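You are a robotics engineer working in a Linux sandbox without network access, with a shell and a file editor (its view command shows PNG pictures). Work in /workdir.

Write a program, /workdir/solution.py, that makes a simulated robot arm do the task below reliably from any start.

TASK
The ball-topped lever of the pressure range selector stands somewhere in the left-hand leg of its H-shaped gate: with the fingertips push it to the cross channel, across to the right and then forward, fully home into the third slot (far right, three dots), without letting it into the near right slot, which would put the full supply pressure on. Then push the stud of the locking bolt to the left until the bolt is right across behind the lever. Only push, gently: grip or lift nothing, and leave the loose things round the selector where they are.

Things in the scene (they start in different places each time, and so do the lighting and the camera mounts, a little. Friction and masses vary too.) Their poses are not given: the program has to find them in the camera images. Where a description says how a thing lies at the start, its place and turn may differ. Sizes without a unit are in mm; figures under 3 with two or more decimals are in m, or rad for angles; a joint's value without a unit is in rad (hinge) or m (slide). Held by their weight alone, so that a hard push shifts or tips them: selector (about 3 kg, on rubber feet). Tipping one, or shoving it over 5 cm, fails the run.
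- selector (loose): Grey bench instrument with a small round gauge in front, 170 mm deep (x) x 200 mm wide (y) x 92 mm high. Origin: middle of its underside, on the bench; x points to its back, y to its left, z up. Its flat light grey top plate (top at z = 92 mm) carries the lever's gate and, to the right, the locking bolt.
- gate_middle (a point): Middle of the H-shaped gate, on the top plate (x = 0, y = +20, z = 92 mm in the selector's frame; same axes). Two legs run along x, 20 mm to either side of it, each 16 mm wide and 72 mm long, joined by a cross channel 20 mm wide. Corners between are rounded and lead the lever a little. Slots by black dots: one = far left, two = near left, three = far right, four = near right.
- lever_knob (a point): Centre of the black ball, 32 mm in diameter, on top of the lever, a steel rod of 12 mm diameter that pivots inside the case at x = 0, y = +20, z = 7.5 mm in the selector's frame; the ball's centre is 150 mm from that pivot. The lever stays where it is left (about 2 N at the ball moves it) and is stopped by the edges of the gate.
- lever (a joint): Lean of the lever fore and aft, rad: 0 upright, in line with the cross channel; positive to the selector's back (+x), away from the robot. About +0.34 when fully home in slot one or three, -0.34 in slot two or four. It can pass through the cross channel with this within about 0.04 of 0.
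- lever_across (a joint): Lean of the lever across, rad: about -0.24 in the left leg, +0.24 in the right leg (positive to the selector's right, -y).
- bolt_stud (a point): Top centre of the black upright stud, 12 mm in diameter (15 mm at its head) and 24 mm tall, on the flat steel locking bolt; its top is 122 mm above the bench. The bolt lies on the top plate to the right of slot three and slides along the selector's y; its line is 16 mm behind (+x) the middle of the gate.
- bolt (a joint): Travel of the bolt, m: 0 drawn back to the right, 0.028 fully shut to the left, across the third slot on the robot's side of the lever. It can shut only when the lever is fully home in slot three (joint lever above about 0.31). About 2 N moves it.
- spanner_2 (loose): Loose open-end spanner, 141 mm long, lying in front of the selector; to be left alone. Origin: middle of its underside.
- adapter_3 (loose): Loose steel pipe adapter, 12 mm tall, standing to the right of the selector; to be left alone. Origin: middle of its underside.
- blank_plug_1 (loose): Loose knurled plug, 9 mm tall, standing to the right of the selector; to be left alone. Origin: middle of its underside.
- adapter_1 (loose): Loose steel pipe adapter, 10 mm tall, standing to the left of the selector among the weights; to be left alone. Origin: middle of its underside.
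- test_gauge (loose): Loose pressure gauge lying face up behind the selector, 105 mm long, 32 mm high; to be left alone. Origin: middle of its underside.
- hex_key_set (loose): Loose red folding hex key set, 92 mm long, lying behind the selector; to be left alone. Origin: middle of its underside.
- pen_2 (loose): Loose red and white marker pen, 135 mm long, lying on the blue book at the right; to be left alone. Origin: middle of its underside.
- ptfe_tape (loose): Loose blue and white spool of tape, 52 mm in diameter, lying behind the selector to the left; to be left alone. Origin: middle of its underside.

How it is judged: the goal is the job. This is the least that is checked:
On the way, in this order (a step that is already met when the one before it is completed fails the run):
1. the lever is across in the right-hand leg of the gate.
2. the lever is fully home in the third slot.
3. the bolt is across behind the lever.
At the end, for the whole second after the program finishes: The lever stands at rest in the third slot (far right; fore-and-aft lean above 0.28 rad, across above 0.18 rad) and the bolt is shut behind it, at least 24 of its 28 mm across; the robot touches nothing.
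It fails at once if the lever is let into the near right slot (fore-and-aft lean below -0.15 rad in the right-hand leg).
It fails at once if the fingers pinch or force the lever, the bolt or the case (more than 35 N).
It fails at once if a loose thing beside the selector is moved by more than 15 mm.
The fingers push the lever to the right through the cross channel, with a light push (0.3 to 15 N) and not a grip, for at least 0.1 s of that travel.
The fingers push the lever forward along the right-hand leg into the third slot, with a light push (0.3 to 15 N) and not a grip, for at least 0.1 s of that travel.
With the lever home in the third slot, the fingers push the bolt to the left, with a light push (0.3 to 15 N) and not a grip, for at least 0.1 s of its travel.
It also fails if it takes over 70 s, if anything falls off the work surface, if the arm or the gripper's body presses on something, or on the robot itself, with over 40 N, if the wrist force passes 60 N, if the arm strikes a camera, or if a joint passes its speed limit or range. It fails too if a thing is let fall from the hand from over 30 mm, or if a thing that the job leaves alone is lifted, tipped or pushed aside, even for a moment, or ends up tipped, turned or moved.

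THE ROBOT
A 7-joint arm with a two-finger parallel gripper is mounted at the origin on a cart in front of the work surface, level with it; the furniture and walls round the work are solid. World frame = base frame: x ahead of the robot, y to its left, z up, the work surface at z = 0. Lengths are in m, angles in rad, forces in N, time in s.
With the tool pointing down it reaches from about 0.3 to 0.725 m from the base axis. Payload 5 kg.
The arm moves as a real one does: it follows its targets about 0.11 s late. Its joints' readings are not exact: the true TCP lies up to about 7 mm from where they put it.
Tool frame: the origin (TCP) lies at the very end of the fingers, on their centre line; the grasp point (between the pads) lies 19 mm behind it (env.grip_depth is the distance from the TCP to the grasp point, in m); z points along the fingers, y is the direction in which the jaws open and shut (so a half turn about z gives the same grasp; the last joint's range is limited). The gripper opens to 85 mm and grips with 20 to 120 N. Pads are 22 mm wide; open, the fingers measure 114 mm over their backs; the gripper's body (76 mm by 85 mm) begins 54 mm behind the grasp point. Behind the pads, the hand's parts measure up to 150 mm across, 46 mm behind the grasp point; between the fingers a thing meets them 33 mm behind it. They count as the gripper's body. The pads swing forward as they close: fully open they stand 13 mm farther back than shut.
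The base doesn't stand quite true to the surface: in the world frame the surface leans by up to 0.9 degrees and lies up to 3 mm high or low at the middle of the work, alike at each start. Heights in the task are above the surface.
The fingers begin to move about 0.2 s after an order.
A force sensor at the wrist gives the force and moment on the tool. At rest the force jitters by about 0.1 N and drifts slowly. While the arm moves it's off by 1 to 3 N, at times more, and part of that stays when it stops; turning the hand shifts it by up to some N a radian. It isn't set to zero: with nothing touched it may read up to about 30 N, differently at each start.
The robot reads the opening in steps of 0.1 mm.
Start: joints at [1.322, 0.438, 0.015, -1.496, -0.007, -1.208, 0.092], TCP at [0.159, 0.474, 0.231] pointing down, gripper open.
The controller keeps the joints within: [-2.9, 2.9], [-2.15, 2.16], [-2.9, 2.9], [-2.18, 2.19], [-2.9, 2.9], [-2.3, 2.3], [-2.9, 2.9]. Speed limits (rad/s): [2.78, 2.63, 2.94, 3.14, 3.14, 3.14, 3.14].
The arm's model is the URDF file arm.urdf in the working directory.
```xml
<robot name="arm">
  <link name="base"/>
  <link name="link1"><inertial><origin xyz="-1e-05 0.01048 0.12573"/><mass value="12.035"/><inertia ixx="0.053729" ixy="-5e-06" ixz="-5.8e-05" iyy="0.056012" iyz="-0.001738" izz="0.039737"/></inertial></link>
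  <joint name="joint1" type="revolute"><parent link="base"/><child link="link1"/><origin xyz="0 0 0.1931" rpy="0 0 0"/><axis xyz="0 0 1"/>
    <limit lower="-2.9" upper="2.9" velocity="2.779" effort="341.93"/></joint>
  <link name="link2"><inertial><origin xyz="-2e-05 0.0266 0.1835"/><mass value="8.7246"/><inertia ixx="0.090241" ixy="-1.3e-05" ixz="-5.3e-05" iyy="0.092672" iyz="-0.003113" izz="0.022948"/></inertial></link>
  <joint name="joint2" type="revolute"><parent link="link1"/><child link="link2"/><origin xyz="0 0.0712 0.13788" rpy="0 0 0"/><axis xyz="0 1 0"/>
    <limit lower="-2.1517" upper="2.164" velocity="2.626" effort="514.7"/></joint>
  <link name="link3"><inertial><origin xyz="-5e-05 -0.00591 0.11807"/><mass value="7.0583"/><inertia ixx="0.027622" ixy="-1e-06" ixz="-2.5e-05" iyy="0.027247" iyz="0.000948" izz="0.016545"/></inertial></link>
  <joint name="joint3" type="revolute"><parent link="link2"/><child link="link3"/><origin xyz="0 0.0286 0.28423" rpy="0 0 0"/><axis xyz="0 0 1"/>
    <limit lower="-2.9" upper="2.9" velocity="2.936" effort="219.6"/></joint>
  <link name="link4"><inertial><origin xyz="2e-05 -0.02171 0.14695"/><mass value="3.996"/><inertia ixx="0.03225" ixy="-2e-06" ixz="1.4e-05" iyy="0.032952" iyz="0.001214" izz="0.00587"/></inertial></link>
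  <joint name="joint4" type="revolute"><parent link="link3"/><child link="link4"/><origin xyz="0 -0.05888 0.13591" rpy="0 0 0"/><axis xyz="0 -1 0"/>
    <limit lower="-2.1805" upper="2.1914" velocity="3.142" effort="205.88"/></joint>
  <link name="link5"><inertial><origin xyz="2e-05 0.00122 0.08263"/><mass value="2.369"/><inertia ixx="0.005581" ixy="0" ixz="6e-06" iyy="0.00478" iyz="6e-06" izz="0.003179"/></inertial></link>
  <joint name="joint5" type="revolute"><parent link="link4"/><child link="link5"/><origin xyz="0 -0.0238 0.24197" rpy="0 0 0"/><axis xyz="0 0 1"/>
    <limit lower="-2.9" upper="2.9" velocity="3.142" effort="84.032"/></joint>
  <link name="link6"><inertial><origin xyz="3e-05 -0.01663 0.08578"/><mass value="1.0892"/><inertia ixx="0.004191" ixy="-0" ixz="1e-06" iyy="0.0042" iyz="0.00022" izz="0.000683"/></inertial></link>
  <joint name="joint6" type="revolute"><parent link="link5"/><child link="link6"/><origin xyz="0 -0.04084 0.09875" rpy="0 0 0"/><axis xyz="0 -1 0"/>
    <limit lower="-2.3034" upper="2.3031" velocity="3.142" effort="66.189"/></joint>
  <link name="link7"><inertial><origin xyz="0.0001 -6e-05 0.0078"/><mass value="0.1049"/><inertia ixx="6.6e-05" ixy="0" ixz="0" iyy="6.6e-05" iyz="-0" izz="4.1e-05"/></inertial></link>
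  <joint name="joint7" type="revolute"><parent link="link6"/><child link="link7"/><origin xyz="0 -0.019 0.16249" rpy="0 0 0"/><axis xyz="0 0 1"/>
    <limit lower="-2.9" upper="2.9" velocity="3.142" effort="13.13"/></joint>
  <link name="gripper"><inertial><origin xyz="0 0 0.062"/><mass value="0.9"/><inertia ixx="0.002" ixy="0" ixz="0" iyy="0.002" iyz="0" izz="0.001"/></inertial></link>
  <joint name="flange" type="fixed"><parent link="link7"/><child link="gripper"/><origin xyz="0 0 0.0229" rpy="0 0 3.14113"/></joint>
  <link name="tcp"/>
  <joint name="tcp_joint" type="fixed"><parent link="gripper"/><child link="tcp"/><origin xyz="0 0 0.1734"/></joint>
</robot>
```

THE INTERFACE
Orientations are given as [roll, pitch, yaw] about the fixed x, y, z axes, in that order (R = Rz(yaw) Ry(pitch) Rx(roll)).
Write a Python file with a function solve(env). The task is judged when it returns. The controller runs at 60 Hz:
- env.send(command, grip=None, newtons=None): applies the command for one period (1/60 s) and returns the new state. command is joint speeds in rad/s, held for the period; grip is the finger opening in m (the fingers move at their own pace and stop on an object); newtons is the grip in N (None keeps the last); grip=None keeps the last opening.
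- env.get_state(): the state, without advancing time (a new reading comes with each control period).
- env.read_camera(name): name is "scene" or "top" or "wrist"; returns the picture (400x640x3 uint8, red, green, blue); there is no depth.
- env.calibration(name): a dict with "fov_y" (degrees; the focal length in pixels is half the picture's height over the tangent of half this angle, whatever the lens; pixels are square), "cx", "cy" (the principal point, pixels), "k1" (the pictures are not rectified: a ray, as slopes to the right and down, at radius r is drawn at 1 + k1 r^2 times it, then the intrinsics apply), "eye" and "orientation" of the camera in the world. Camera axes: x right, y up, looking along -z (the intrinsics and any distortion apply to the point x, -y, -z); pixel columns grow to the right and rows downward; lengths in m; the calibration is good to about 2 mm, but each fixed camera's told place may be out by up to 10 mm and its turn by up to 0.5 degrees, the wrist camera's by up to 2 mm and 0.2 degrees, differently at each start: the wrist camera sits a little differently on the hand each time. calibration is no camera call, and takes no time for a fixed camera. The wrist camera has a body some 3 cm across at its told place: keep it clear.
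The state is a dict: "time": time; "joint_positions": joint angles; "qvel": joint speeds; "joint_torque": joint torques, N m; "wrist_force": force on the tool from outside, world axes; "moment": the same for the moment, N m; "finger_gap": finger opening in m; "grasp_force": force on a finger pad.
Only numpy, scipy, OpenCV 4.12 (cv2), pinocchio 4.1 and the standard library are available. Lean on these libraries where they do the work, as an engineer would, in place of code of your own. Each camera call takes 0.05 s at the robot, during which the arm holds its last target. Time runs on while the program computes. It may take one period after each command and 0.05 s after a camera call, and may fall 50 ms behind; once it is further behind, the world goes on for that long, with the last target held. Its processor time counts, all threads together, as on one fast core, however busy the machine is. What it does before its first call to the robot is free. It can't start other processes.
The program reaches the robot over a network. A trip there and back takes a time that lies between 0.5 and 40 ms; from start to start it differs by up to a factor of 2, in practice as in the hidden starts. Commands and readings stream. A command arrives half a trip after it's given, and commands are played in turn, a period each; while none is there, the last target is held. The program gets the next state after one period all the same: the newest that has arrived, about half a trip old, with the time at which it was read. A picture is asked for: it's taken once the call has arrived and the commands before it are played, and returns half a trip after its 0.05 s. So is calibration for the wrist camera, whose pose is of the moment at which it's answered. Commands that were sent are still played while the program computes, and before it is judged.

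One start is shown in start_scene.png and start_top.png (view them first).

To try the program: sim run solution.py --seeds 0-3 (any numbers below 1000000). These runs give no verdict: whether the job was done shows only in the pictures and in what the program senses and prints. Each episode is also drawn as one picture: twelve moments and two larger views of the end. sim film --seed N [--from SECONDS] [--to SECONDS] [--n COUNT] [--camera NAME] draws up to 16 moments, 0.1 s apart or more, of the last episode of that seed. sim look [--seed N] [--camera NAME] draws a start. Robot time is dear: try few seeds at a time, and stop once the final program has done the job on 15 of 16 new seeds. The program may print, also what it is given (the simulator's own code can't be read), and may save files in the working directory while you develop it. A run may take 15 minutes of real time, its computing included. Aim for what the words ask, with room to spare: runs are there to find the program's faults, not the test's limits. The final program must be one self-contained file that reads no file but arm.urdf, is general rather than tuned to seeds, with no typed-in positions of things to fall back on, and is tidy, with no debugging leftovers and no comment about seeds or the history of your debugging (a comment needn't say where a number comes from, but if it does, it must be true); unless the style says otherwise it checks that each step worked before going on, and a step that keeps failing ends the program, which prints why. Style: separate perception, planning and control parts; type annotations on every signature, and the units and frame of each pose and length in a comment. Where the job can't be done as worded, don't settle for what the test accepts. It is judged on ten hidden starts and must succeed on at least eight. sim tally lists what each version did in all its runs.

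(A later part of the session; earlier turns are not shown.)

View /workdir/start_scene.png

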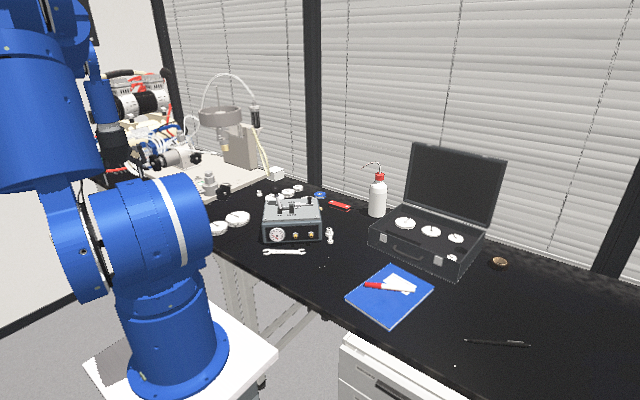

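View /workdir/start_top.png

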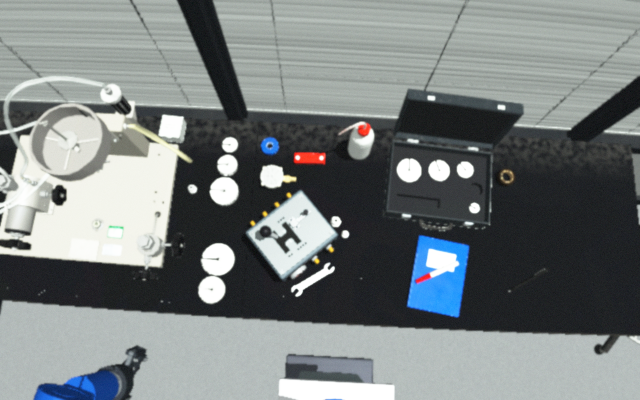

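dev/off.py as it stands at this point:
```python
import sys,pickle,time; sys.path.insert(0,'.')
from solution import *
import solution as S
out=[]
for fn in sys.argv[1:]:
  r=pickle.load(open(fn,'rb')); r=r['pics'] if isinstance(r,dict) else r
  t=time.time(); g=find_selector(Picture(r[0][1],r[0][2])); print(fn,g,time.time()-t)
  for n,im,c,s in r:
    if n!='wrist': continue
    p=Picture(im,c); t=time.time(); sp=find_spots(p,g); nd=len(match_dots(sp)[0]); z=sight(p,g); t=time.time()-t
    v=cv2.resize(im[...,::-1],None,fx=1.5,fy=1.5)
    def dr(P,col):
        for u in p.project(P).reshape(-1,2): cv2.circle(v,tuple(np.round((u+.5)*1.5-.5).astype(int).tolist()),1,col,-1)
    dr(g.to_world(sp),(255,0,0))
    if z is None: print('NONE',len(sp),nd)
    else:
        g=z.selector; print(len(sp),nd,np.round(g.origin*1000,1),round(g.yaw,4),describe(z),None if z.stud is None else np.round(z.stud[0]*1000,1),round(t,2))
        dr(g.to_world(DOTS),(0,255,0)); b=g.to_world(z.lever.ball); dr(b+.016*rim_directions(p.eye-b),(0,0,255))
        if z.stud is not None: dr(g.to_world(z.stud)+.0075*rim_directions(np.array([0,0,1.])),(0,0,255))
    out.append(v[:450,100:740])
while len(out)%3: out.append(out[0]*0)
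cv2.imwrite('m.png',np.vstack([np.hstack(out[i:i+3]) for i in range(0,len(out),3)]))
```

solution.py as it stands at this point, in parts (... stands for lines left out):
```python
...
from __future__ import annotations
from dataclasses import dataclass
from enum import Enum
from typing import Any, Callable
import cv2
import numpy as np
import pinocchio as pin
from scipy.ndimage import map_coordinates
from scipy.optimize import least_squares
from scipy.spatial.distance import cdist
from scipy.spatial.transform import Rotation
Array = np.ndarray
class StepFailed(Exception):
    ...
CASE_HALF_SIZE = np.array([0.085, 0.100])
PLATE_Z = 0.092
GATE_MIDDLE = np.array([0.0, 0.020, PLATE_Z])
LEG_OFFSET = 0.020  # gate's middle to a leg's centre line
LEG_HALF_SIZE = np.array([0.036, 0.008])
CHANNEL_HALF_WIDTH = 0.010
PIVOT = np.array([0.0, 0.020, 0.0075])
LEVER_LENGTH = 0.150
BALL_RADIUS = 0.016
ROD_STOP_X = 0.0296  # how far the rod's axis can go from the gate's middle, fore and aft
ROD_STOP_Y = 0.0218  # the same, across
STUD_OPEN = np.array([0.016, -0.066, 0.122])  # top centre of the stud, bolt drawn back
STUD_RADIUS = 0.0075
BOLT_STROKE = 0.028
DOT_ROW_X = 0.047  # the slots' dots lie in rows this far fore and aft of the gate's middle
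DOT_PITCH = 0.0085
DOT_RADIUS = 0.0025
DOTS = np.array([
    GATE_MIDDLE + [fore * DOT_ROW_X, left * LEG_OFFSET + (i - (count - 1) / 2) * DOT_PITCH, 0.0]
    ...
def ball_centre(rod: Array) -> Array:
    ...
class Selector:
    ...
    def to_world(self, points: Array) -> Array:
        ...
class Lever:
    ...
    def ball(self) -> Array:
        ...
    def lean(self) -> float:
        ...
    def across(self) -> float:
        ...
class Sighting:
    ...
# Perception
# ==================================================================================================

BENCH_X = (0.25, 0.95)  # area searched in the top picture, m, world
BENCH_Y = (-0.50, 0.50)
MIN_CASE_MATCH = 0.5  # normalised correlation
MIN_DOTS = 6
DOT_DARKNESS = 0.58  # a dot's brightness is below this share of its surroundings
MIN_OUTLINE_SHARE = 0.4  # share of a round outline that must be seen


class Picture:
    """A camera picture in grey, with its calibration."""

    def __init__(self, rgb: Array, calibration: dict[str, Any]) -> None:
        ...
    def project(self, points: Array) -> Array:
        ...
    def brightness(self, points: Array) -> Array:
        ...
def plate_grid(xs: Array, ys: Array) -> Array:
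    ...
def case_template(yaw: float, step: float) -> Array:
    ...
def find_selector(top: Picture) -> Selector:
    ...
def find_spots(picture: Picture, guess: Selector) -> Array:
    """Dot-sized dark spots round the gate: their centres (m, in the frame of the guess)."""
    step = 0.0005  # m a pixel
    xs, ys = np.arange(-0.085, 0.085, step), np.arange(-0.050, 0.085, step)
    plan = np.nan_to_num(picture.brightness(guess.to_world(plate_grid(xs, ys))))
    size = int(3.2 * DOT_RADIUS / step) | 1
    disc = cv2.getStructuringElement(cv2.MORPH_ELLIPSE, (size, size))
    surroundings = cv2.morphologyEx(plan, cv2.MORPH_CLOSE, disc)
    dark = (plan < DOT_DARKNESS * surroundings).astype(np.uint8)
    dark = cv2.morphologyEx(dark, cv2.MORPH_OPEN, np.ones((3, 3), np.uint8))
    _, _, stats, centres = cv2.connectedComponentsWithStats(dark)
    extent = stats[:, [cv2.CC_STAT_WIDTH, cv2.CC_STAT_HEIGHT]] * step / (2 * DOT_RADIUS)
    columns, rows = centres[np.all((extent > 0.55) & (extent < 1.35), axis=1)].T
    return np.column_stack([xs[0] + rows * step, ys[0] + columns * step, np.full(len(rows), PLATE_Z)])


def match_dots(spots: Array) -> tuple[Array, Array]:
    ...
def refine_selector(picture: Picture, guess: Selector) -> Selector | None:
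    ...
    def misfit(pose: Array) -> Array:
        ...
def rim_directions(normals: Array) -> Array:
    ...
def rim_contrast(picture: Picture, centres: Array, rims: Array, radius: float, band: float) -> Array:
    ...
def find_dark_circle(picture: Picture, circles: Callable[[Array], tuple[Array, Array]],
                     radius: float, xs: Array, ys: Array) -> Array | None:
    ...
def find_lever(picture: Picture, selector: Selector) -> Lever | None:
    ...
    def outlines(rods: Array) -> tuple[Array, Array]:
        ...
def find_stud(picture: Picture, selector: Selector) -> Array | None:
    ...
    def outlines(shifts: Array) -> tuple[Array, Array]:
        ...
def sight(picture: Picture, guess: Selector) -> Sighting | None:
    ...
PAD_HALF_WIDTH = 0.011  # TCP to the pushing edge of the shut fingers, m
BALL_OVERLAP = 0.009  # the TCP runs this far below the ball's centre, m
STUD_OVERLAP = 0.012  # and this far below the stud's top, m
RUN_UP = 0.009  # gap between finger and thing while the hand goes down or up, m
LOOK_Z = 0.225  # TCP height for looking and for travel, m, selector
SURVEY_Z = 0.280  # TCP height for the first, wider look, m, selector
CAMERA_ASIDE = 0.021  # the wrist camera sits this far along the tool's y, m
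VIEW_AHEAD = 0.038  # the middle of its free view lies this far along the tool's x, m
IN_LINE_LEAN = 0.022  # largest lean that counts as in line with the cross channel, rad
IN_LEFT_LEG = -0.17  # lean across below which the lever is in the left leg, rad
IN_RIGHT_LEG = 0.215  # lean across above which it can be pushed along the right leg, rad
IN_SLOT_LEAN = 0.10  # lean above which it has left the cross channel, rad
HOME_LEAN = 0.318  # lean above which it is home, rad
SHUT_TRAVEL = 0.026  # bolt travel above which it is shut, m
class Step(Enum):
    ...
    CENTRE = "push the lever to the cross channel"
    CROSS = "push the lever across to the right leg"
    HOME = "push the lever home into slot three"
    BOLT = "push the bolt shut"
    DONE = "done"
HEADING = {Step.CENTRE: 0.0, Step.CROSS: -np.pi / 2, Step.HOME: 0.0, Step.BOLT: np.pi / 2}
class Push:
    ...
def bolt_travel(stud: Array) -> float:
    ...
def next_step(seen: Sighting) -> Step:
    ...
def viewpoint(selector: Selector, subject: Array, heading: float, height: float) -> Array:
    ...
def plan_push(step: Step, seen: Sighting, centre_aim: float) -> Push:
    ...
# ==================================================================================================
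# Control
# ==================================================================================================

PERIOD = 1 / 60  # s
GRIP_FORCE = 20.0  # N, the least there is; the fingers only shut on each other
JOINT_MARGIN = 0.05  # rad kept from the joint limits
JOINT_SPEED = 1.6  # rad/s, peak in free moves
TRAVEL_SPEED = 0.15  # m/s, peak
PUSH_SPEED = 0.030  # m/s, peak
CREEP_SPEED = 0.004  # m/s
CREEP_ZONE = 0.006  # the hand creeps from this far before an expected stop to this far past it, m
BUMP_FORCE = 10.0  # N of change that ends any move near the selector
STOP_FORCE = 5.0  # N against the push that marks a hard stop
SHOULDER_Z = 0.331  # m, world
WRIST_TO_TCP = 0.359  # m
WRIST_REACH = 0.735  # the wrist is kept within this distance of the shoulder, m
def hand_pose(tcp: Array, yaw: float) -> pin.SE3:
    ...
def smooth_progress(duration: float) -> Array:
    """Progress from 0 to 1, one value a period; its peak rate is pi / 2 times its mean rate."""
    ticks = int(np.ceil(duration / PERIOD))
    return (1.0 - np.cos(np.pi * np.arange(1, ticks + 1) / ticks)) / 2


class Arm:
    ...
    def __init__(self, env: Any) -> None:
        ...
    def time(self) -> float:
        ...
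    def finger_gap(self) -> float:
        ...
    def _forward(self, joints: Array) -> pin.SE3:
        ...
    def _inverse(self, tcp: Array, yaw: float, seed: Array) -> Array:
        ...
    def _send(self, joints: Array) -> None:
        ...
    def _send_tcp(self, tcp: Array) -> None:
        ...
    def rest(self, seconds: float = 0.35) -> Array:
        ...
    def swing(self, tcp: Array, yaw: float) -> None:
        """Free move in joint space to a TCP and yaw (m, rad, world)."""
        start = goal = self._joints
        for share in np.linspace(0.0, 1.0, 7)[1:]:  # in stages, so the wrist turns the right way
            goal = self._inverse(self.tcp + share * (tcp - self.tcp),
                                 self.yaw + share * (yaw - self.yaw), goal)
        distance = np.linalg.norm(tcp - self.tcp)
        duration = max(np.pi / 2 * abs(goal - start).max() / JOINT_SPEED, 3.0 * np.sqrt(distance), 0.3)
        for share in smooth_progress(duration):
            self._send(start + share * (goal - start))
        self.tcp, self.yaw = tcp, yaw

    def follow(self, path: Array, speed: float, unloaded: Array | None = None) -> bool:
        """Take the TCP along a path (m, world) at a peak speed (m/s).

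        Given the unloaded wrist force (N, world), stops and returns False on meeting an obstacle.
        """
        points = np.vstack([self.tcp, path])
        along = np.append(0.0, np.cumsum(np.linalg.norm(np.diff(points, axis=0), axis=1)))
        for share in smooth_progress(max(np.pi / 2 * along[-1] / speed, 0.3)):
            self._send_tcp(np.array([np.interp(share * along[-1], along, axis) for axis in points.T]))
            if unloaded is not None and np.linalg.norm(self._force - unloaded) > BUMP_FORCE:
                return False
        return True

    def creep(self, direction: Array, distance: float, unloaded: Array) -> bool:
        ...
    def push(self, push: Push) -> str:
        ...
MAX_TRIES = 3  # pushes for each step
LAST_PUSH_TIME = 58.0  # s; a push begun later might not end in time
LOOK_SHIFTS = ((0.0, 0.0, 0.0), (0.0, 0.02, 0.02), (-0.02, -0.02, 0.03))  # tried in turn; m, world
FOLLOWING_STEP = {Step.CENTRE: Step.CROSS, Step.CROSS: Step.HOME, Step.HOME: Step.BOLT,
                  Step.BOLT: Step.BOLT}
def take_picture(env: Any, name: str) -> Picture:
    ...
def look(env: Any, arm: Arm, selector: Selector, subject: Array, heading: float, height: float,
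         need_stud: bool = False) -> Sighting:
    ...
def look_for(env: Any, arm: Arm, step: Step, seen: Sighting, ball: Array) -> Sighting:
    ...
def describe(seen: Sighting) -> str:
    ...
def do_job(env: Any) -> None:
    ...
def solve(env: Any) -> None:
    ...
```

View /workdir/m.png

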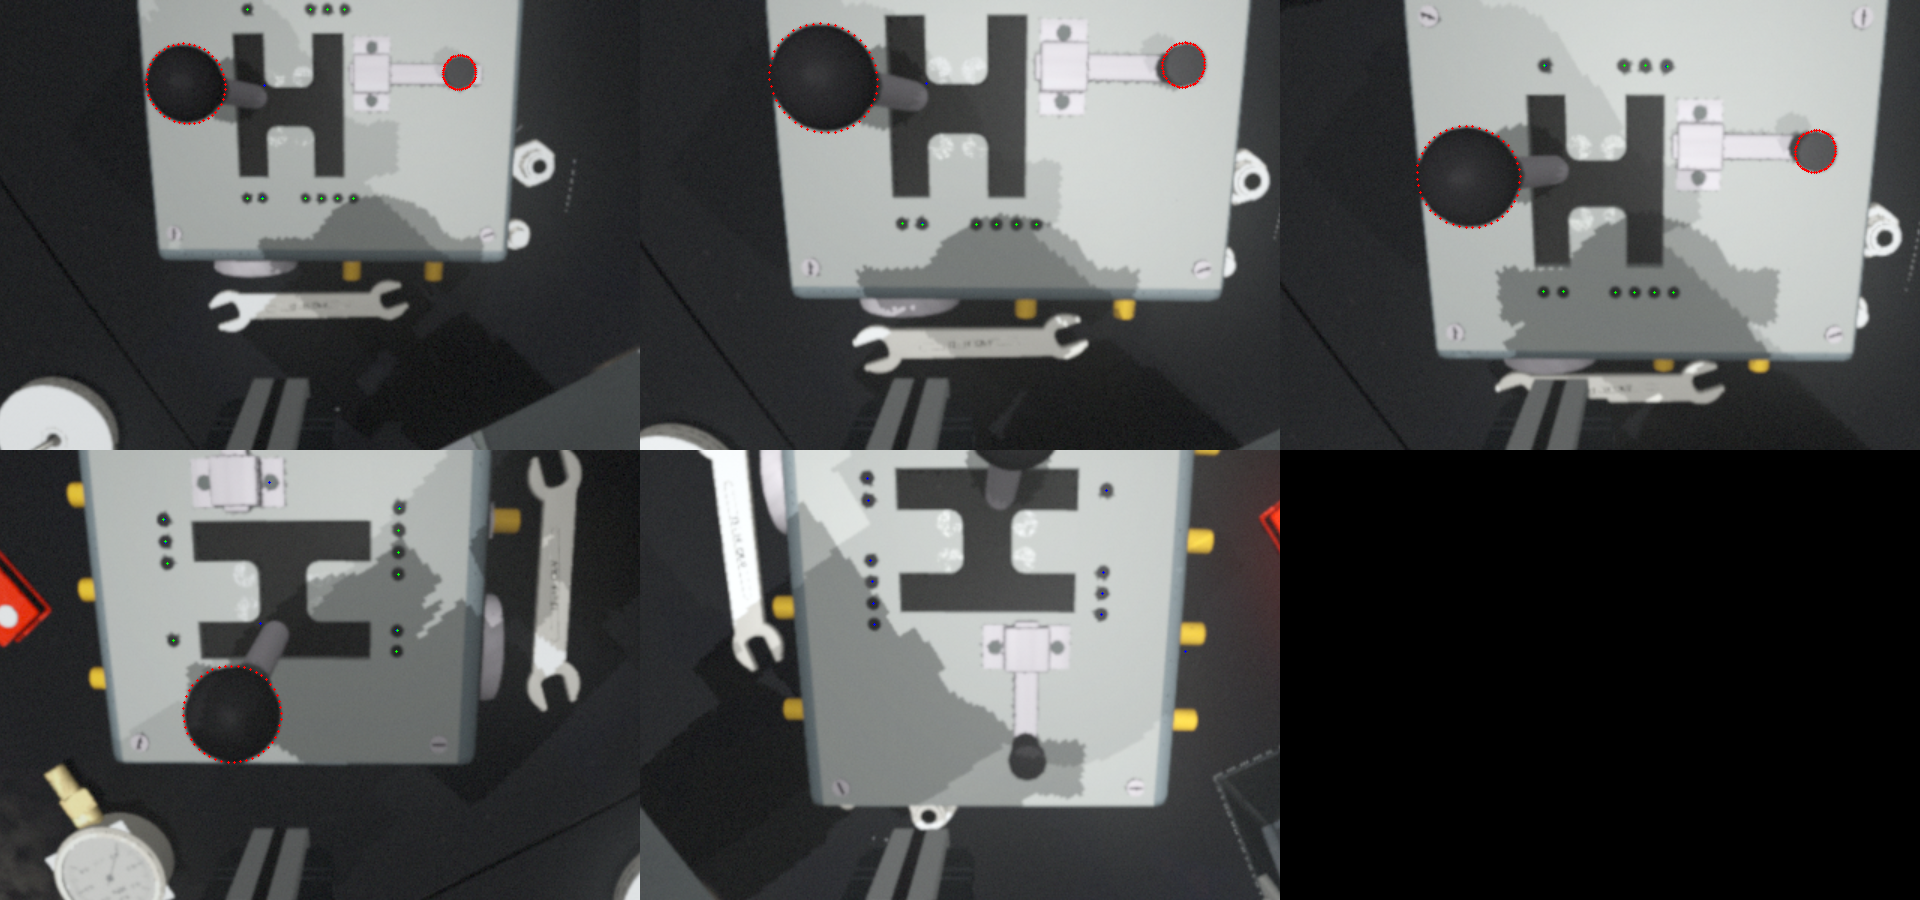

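```bash
cd /workdir; sed -i 's/\[0.016, -0.066, 0.122\]/[0.016, -0.062, 0.122]/' solution.py
cat > dev/tail.py <<'E'

_solve=solve
def solve(env):
    import pickle,os,time
    class W:
        def __init__(s): s.pics=[]; s.log=[]; s.mark=[]
        def get_state(s): return env.get_state()
        def send(s,*a,**k):
            st=env.send(*a,**k); s.log.append((st['time'],st['joint_positions'],st['wrist_force'],st['qvel'])); return st
        def read_camera(s,n): s.im=env.read_camera(n); return s.im
        def calibration(s,n):
            c=env.calibration(n); s.pics.append((n,s.im,c,env.get_state())); return c
    w=W(); op=Arm.push; oc=Arm.creep
    def push(a,p):
        t=a.time; o=op(a,p); w.mark.append((t,a.time,p.path,p.direction)); return o
    def creep(a,d,dist,*r):
        t0=a.tcp.copy(); o=oc(a,d,dist,*r); print('      creep past nominal %.1f mm'%(1000*((a.tcp-t0)@d-CREEP_ZONE))); return o
    Arm.push=push; Arm.creep=creep
    try: _solve(w)
    finally:
        Arm.push=op; Arm.creep=oc
        fn='dev/r_%d.pkl'%(abs(w.pics[0][2]['eye'][0])*1e6); print(fn)
        pickle.dump(dict(pics=w.pics,log=w.log,mark=w.mark),open(fn,'wb'))
E
cat > dev/plot.py <<'E'
import sys,pickle,numpy as np,cv2,pinocchio as pin
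m=pin.buildModelFromUrdf('arm.urdf'); d=m.createData(); F=m.getFrameId('tcp')
def fk(q): pin.framesForwardKinematics(m,d,q); return d.oMf[F].translation.copy()
rows=[]
for fn in sys.argv[1:]:
    r=pickle.load(open(fn,'rb')); T=np.array([l[0] for l in r['log']]); P=np.array([fk(l[1]) for l in r['log']]); Fo=np.array([l[2] for l in r['log']])
    row=[]
    for t0,t1,path,u in r['mark'][-4:]:
        k=(T>t0)&(T<t1); im=np.full((300,480,3),255,np.uint8); v=np.cross([0,0,1],u)
        f=Fo[k]-Fo[k][0]; x=(T[k]-t0)*480/(t1-t0)
        for n in range(-4,11,2): cv2.line(im,(0,210-20*n),(480,210-20*n),(200,200,200) if n else (0,0,0))
        for y,c in (((P[k]-path[-1])@u*100+8,(200,0,200)),((P[k]-path[-1])[:,2]*100,(200,200,0)),(f@v,(0,160,0)),(f[:,2],(255,0,0)),(-f@u,(0,0,255))):
            cv2.polylines(im,[np.c_[x,210-20*y].astype(np.int32)],False,c)
        cv2.putText(im,'%s %.1f-%.1f'%(fn[6:12],t0,t1),(5,290),0,.5,(0,0,0)); im[:,-1]=0; im[-1]=0; row.append(im)
    while len(row)<4: row.insert(0,np.zeros((300,480,3),np.uint8))
    rows.append(np.hstack(row))
cv2.imwrite('m2.png',np.vstack(rows))
E
cat solution.py dev/tail.py > dev/logged.py; sim run dev/logged.py --seeds 0-1; python dev/plot.py dev/r_*.pkl;  python dev/off.py dev/r_*.pkl
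```

View /workdir/m2.png

View /workdir/m.png

```text
seed 0: ran (61.93 s, 0.58 s of it while the program computed)
  peaks (forces smoothed over 0.04 s; joint_speed as a share of its limit): {'wrist_N': 8.5, 'joint_speed': 0.5}
  printed:
     4.6 s  lean +0.199 rad, across -0.229 rad, bolt -0.8 mm: push the lever to the cross channel
    11.3 s  went the planned distance
    13.3 s  lean +0.003 rad, across -0.252 rad, bolt not seen: push the lever across to the right leg
          creep past nominal 3.2 mm
    23.8 s  felt the stop
    25.7 s  lean +0.004 rad, across +0.258 rad, bolt -0.8 mm: push the lever home into slot three
          creep past nominal 2.9 mm
    35.0 s  felt the stop
    36.9 s  lean +0.346 rad, across +0.241 rad, bolt -1.0 mm: push the bolt shut
          creep past nominal -2.6 mm
    44.8 s  felt the stop
    45.7 s  lean +0.346 rad, across +0.243 rad, bolt 24.9 mm: push the bolt shut
          creep past nominal -2.5 mm
    52.2 s  felt the stop
    53.1 s  lean +0.347 rad, across +0.242 rad, bolt 24.7 mm: push the bolt shut
          creep past nominal -2.7 mm
    59.5 s  felt the stop
    stopped: no time left to push the bolt shut: lean +0.346 rad, across +0.241 rad, bolt 24.9 mm
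    dev/r_342316.pkl
seed 1: ran (59.65 s, 0.69 s of it while the program computed)
  peaks (forces smoothed over 0.04 s; joint_speed as a share of its limit): {'wrist_N': 8.81, 'joint_speed': 0.5}
  printed:
     4.5 s  lean -0.109 rad, across -0.239 rad, bolt -0.3 mm: push the lever to the cross channel
    10.0 s  went the planned distance
    11.9 s  lean +0.001 rad, across -0.239 rad, bolt not seen: push the lever across to the right leg
          creep past nominal 2.0 mm
    22.1 s  felt the stop
    23.9 s  lean +0.003 rad, across +0.256 rad, bolt -0.1 mm: push the lever home into slot three
          creep past nominal 2.7 mm
    33.2 s  felt the stop
    35.1 s  lean +0.346 rad, across +0.241 rad, bolt -0.1 mm: push the bolt shut
          creep past nominal -2.8 mm
    42.9 s  felt the stop
    43.9 s  lean +0.347 rad, across +0.241 rad, bolt 24.7 mm: push the bolt shut
          creep past nominal -3.9 mm
    50.0 s  felt the stop
    50.9 s  lean +0.347 rad, across +0.242 rad, bolt 24.4 mm: push the bolt shut
          creep past nominal -3.5 mm
    57.2 s  felt the stop
    stopped: no time left to push the bolt shut: lean +0.346 rad, across +0.240 rad, bolt 24.7 mm
    dev/r_337168.pkl
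seed 0 drawn, picture: /workdir/pics/film_4_0.png
seed 1 drawn, picture: /workdir/pics/film_4_1.png
2 run
dev/r_337168.pkl Selector(origin=array([0.628, 0.145, 0.   ]), yaw=0.0) 0.12966203689575195
9 9 [629.8 132.9  -5.7] -0.0061 lean -0.110 rad, across -0.240 rad, bolt -0.2 mm 16.4 0.14
11 10 [629.9 132.7  -5.8] -0.0075 lean -0.109 rad, across -0.239 rad, bolt -0.3 mm 16.4 0.12
10 10 [631.  130.8  -6.3] -0.0073 lean +0.001 rad, across -0.239 rad, bolt not seen None 0.12
10 10 [630.1 132.9  -5.5] -0.0074 lean +0.003 rad, across +0.256 rad, bolt -0.1 mm 16.6 0.2
7 7 [628.8 132.4  -5.5] -0.0068 lean +0.346 rad, across +0.241 rad, bolt -0.1 mm 16.2 0.13
6 6 [628.7 133.   -5.6] -0.0065 lean +0.347 rad, across +0.241 rad, bolt 24.7 mm 16.2 0.14
6 6 [628.8 133.   -5.7] -0.007 lean +0.347 rad, across +0.242 rad, bolt 24.4 mm 16.2 0.13
6 6 [628.8 133.   -5.5] -0.0076 lean +0.346 rad, across +0.240 rad, bolt 24.7 mm 16.2 0.14
dev/r_342316.pkl Selector(origin=array([0.598, 0.019, 0.   ]), yaw=-0.17453292519943295) 0.12755894660949707
11 9 [586.   20.2  -4.5] -0.1627 lean +0.199 rad, across -0.228 rad, bolt -0.8 mm 16.6 0.13
10 9 [586.   20.2  -4.6] -0.1627 lean +0.199 rad, across -0.229 rad, bolt -0.8 mm 16.6 0.13
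13 10 [585.7  21.2  -4.9] -0.1624 lean +0.003 rad, across -0.252 rad, bolt not seen None 0.12
10 10 [586.   20.2  -4.9] -0.1647 lean +0.004 rad, across +0.258 rad, bolt -0.8 mm 16.8 0.13
14 9 [586.8  21.2  -4.6] -0.1638 lean +0.346 rad, across +0.241 rad, bolt -1.0 mm 16.2 0.14
10 9 [586.9  21.6  -4.6] -0.1627 lean +0.346 rad, across +0.243 rad, bolt 24.9 mm 16.0 0.17
10 9 [586.9  21.7  -4.6] -0.1631 lean +0.347 rad, across +0.242 rad, bolt 24.7 mm 16.1 0.18
10 9 [586.8  21.6  -4.6] -0.1629 lean +0.346 rad, across +0.241 rad, bolt 24.9 mm 16.0 0.15
```

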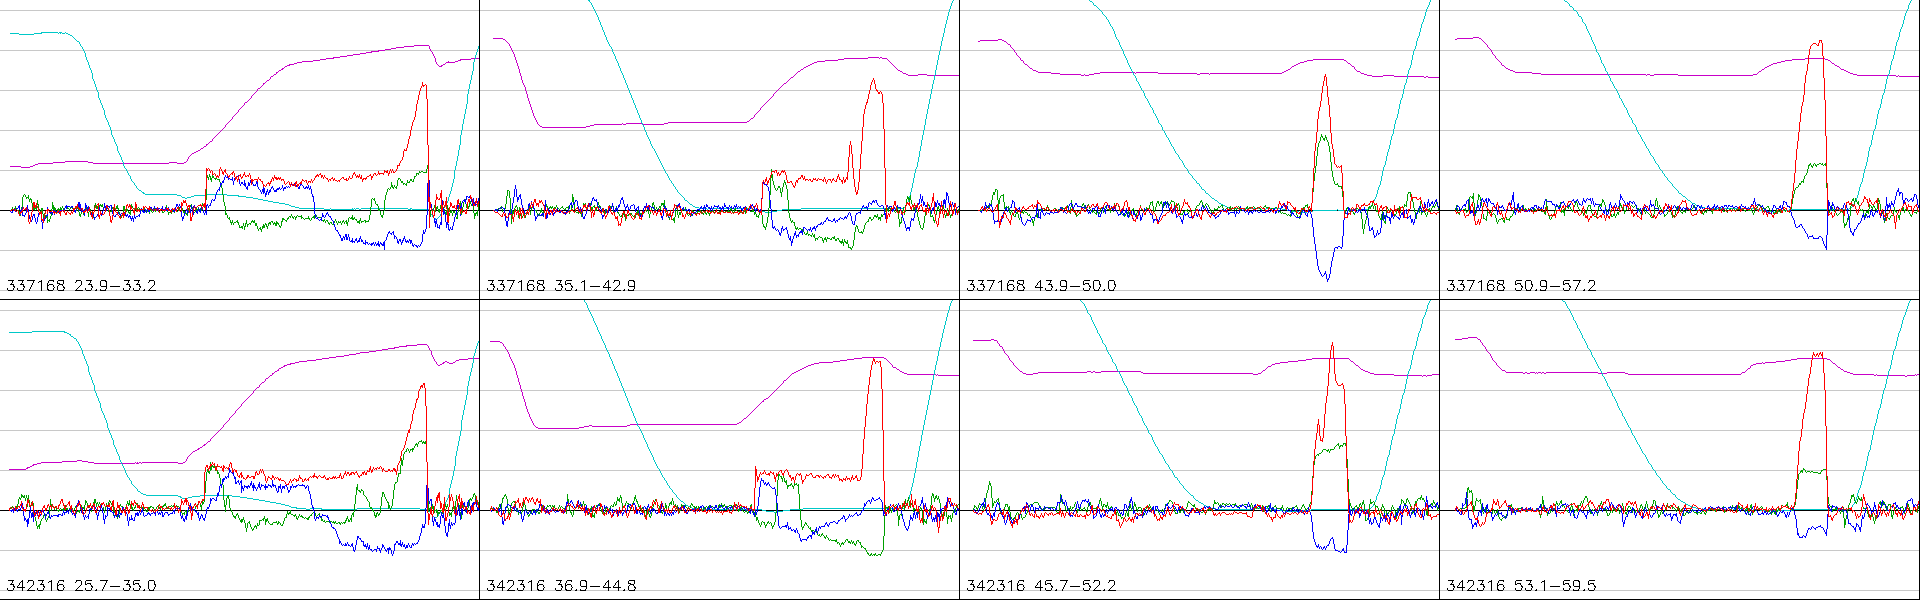

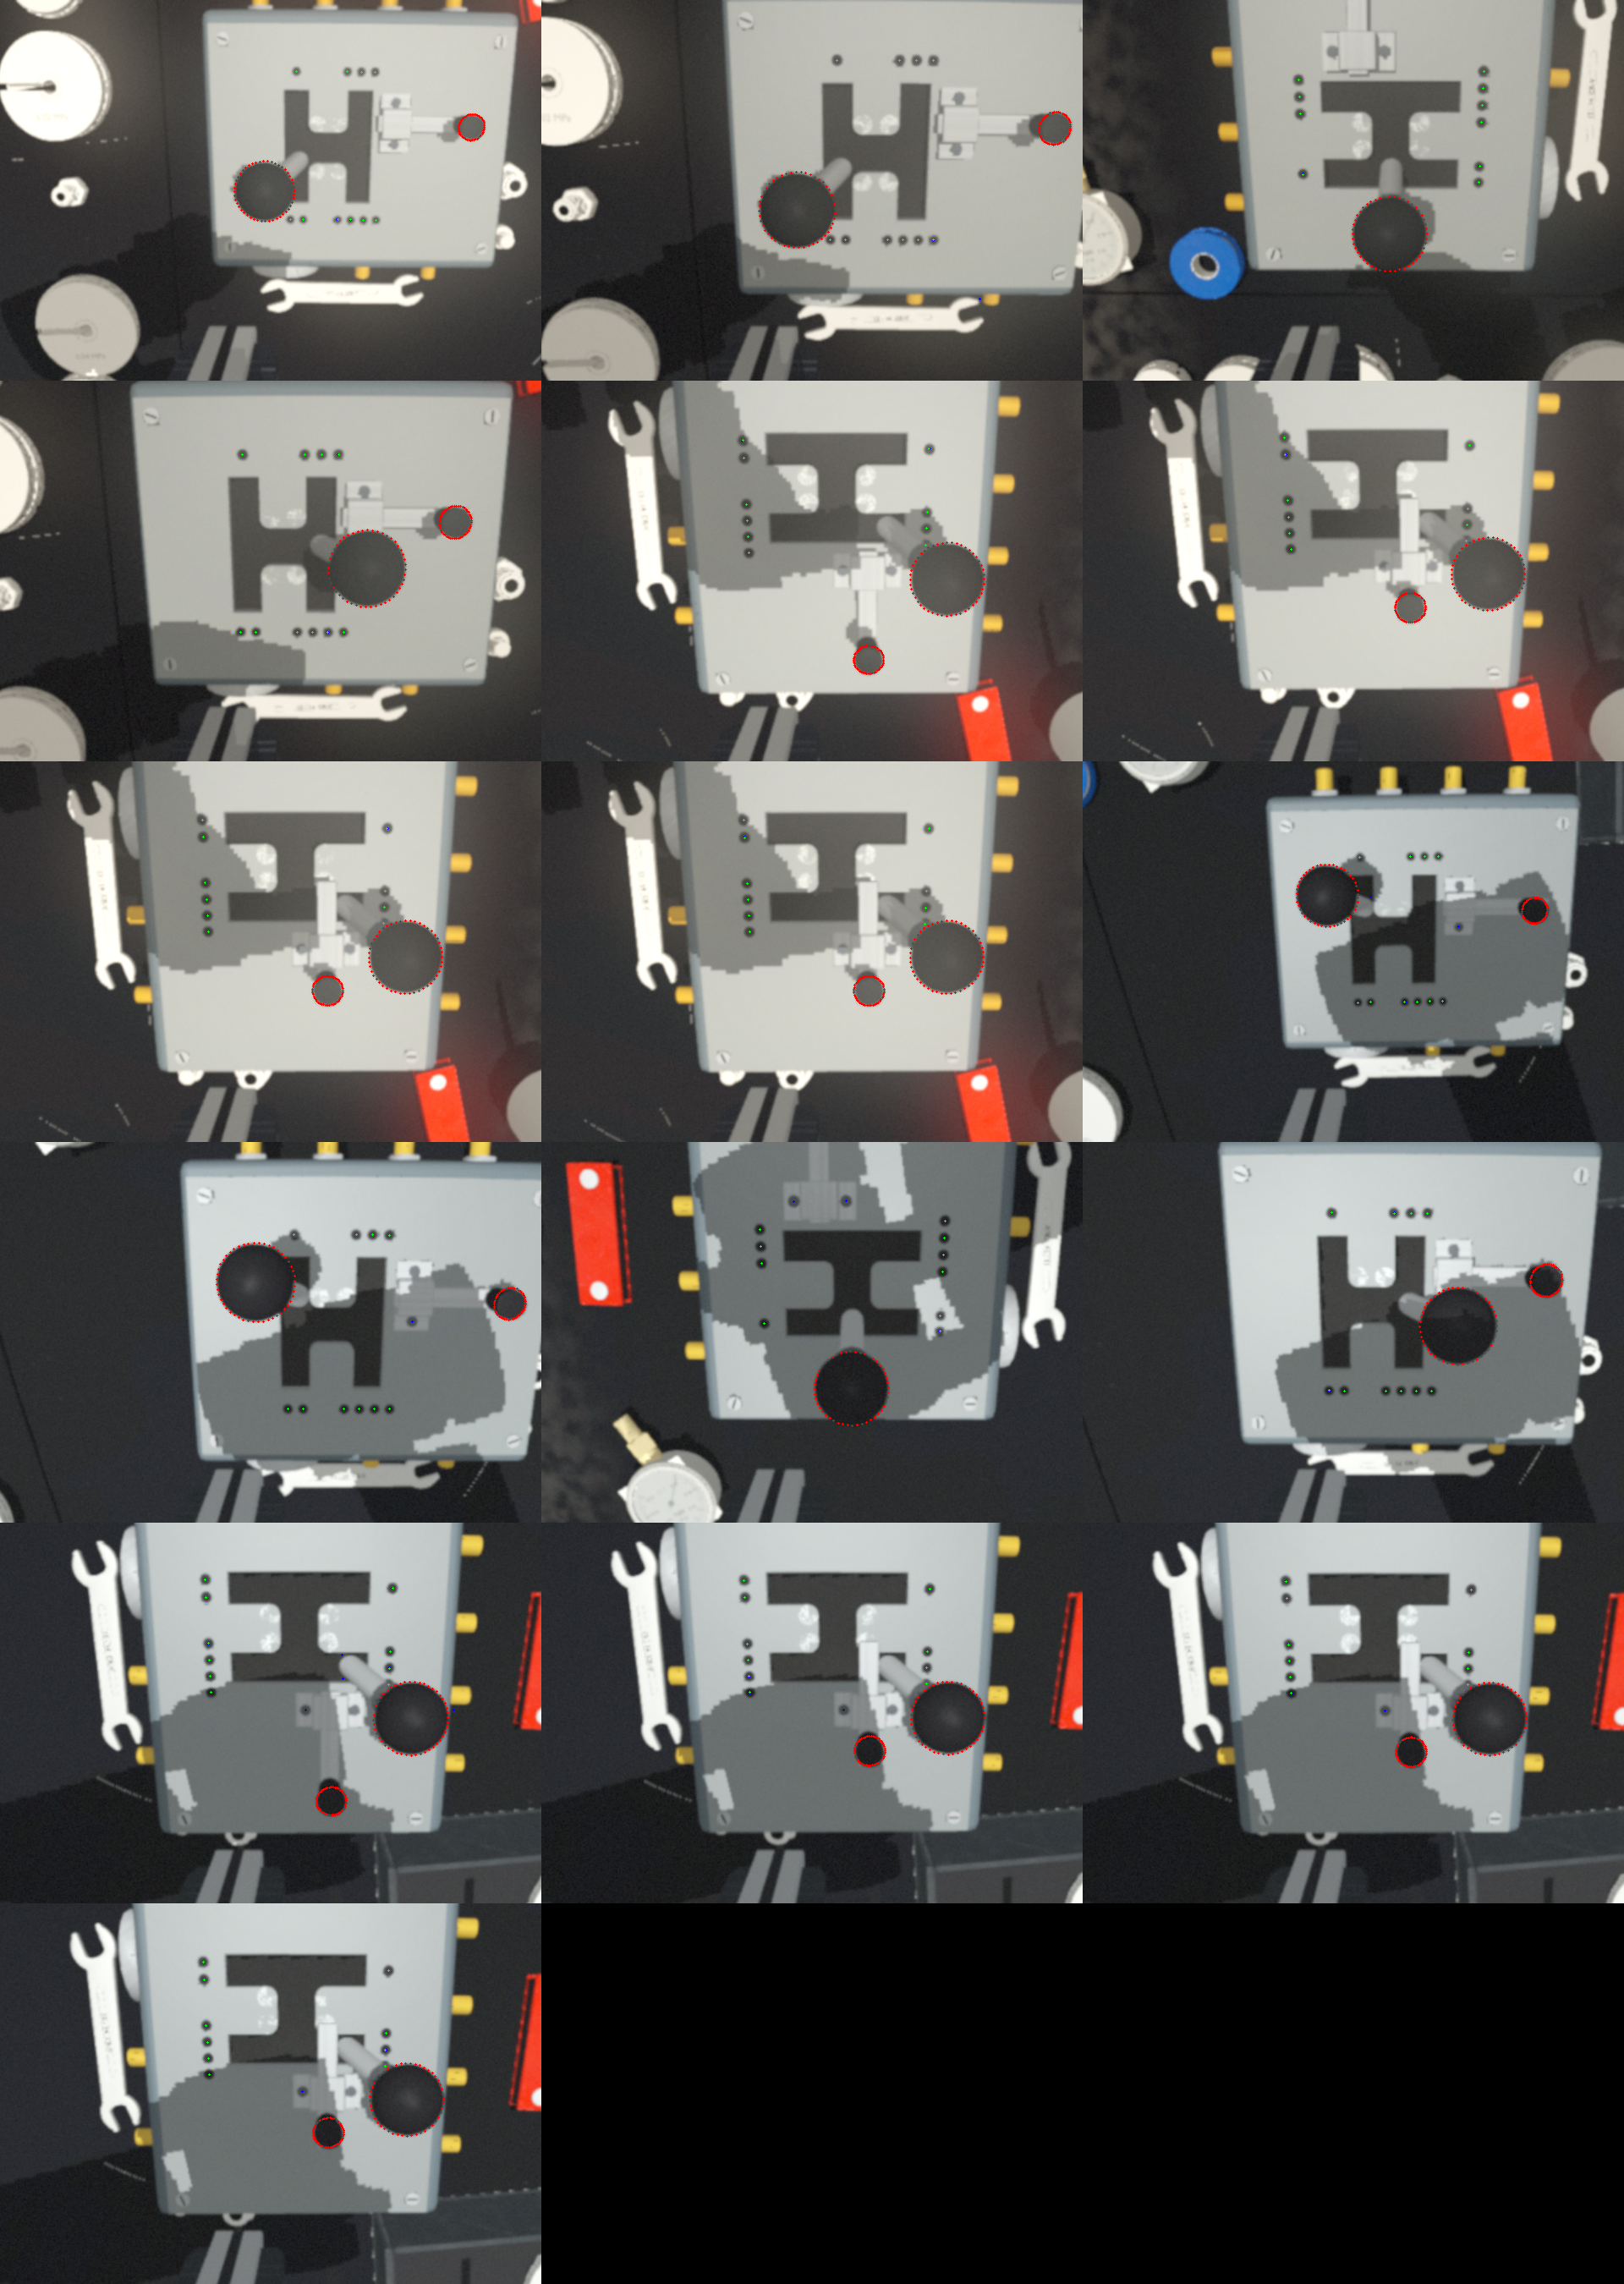

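```bash
cd /workdir; python - <<'E'
s=open('solution.py').read()
a=s.index("    dark = (plan < DOT_DARKNESS"); b=s.index("    return np.column_stack([xs[0] + rows")
s=s[:a]+'''    unshaded = np.uint8(255 * plan / np.maximum(surroundings, 1.0))
    area = np.pi * (DOT_RADIUS / step) ** 2
    params = cv2.SimpleBlobDetector_Params()
    params.minThreshold, params.maxThreshold, params.thresholdStep = 90, 215, 12
    params.minArea, params.maxArea = 0.3 * area, 1.5 * area
    params.minConvexity, params.minInertiaRatio = 0.88, 0.45
    params.minDistBetweenBlobs = DOT_RADIUS / step
    blobs = cv2.SimpleBlobDetector_create(params).detect(unshaded)
    columns, rows = np.reshape([blob.pt for blob in blobs], (-1, 2)).T
'''+s[b:]
s=s.replace("DOT_DARKNESS = 0.58  # a dot's brightness is below this share of its surroundings\n","")
s=s.replace("ROD_STOP_X = 0.0296","ROD_STOP_X = 0.0304").replace("ROD_STOP_Y = 0.0218","ROD_STOP_Y = 0.0222")
s=s.replace('''its peak rate is pi / 2 times its mean rate."""
    ticks = int(np.ceil(duration / PERIOD))
    return (1.0 - np.cos(np.pi * np.arange(1, ticks + 1) / ticks)) / 2''','''least jerk over the duration (s)."""
    t = np.linspace(0.0, 1.0, int(np.ceil(max(duration, SHORTEST_MOVE) / PERIOD)) + 1)[1:]
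    return t**3 * (10.0 - 15.0 * t + 6.0 * t**2)''').replace("one value a period; least jerk","one value a period, with least jerk")
s=s.replace("max(np.pi / 2 * abs(goal - start).max() / JOINT_SPEED, 3.0 * np.sqrt(distance), 0.3)","max(PEAK_TO_MEAN * abs(goal - start).max() / JOINT_SPEED, 3.2 * np.sqrt(distance))")
s=s.replace("max(np.pi / 2 * along[-1] / speed, 0.3)","PEAK_TO_MEAN * along[-1] / speed")
s=s.replace('''JOINT_SPEED = 1.6  # rad/s, peak in free moves
TRAVEL_SPEED = 0.15  # m/s, peak
PUSH_SPEED = 0.030  # m/s, peak
''','''PEAK_TO_MEAN = 1.875  # ratio of speeds in a least-jerk move
SHORTEST_MOVE = 0.5  # s; quicker moves set the arm swaying
JOINT_SPEED = 1.9  # rad/s, peak in free moves
TRAVEL_SPEED = 0.25  # m/s, peak
PUSH_SPEED = 0.050  # m/s, peak
''')
open('solution.py','w').write(s)
E
cat > dev/t2.py <<'E'

def solve(env):
    arm=Arm(env); rough=find_selector(take_picture(env,"top"))
    arm.follow(np.append(arm.tcp[:2], SURVEY_Z), TRAVEL_SPEED)
    seen=look(env, arm, rough, GATE_MIDDLE, 0.0, SURVEY_Z); print(describe(seen))
    seen=look_for(env,arm,Step.BOLT,seen,seen.lever.ball) if False else look(env,arm,seen.selector,np.array([0,-.03,0]),0.,LOOK_Z,True); print(describe(seen))
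    arm.swing(arm.tcp,seen.selector.yaw-np.pi/2)
    d=np.array([0,-1.,0]); tr=np.array([seen.stud,seen.stud+d*.006])-d*.0185-[0,0,.009]
    S=seen.selector
    print(arm.push(Push(S.to_world(tr),S.to_world(d)-S.origin,True)))
    seen=look(env,arm,seen.selector,np.array([0,-.03,0]),0.,LOOK_Z,True); print(describe(seen))
E
python dev/off.py dev/r_*.pkl dev/rec1.pkl; cat solution.py dev/t2.py > dev/back.py; sim run dev/back.py --seeds 1-2
```

```text
dev/r_337168.pkl Selector(origin=array([0.628, 0.145, 0.   ]), yaw=0.0) 0.15471363067626953
12 10 [629.7 132.9  -5.6] -0.0067 lean -0.110 rad, across -0.240 rad, bolt -0.1 mm 16.6 0.16
13 10 [629.9 132.6  -5.8] -0.0074 lean -0.109 rad, across -0.239 rad, bolt -0.3 mm 16.4 0.14
15 10 [631.  130.8  -6.4] -0.0077 lean +0.001 rad, across -0.240 rad, bolt not seen None 0.15
12 10 [630.1 133.   -5.7] -0.0079 lean +0.003 rad, across +0.256 rad, bolt -0.1 mm 16.6 0.14
12 9 [628.7 132.3  -5.7] -0.0074 lean +0.347 rad, across +0.241 rad, bolt -0.1 mm 16.3 0.13
12 9 [628.7 133.1  -5.6] -0.007 lean +0.347 rad, across +0.241 rad, bolt 24.6 mm 16.2 0.13
13 9 [628.8 133.   -5.5] -0.0065 lean +0.346 rad, across +0.241 rad, bolt 24.6 mm 16.2 0.13
12 9 [628.7 133.1  -5.6] -0.0066 lean +0.347 rad, across +0.241 rad, bolt 24.6 mm 16.2 0.13
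dev/r_342316.pkl Selector(origin=array([0.598, 0.019, 0.   ]), yaw=-0.17453292519943295) 0.14605045318603516
16 10 [585.9  20.2  -4.7] -0.1632 lean +0.199 rad, across -0.229 rad, bolt -0.8 mm 16.7 0.16
20 10 [585.9  20.2  -4.8] -0.1634 lean +0.199 rad, across -0.230 rad, bolt -0.8 mm 16.6 0.13
21 10 [585.8  21.2  -4.8] -0.1624 lean +0.003 rad, across -0.252 rad, bolt not seen None 0.15
15 10 [586.   20.2  -4.9] -0.1645 lean +0.004 rad, across +0.258 rad, bolt -0.8 mm 16.8 0.15
16 9 [586.8  21.2  -4.8] -0.1634 lean +0.346 rad, across +0.241 rad, bolt -1.1 mm 16.2 0.15
14 9 [586.9  21.6  -4.6] -0.1633 lean +0.346 rad, across +0.241 rad, bolt 24.9 mm 16.1 0.18
15 9 [586.8  21.6  -4.5] -0.1631 lean +0.347 rad, across +0.242 rad, bolt 24.8 mm 16.1 0.14
14 9 [586.8  21.6  -4.6] -0.1635 lean +0.346 rad, across +0.241 rad, bolt 24.9 mm 16.0 0.13
dev/rec1.pkl Selector(origin=array([0.559, 0.055, 0.   ]), yaw=-0.5235987755982988) 0.1285858154296875
19 10 [562.1  52.3  -8.2] -0.5392 lean +0.070 rad, across -0.239 rad, bolt -0.3 mm 16.3 0.14
10 6 [562.3  51.4  -7.4] -0.5412 lean +0.068 rad, across -0.243 rad, bolt 0.0 mm 16.4 0.12
14 10 [562.5  52.   -7.5] -0.5389 lean +0.071 rad, across -0.242 rad, bolt -0.2 mm 16.6 0.13
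19 10 [560.5  51.7  -7.3] -0.5375 lean +0.068 rad, across -0.241 rad, bolt not seen None 0.14
NONE 18 10
seed 1: ran (16.22 s, 0.25 s of it while the program computed)
  peaks (forces smoothed over 0.04 s; joint_speed as a share of its limit): {'wrist_N': 8.38, 'joint_speed': 0.59}
  printed:
    lean -0.110 rad, across -0.240 rad, bolt -0.1 mm
    lean -0.110 rad, across -0.237 rad, bolt -0.1 mm
    felt the stop
    lean -0.110 rad, across -0.237 rad, bolt -3.4 mm
seed 2: ran (14.85 s, 0.43 s of it while the program computed)
  peaks (forces smoothed over 0.04 s; joint_speed as a share of its limit): {'wrist_N': 12.62, 'joint_speed': 0.59}
  printed:
    lean +0.066 rad, across -0.234 rad, bolt -2.2 mm
    lean +0.067 rad, across -0.237 rad, bolt -2.3 mm
    felt the stop
    lean +0.066 rad, across -0.236 rad, bolt -3.1 mm
seed 1 drawn, picture: /workdir/pics/film_6_1.png
seed 2 drawn, picture: /workdir/pics/film_6_2.png
2 run
```

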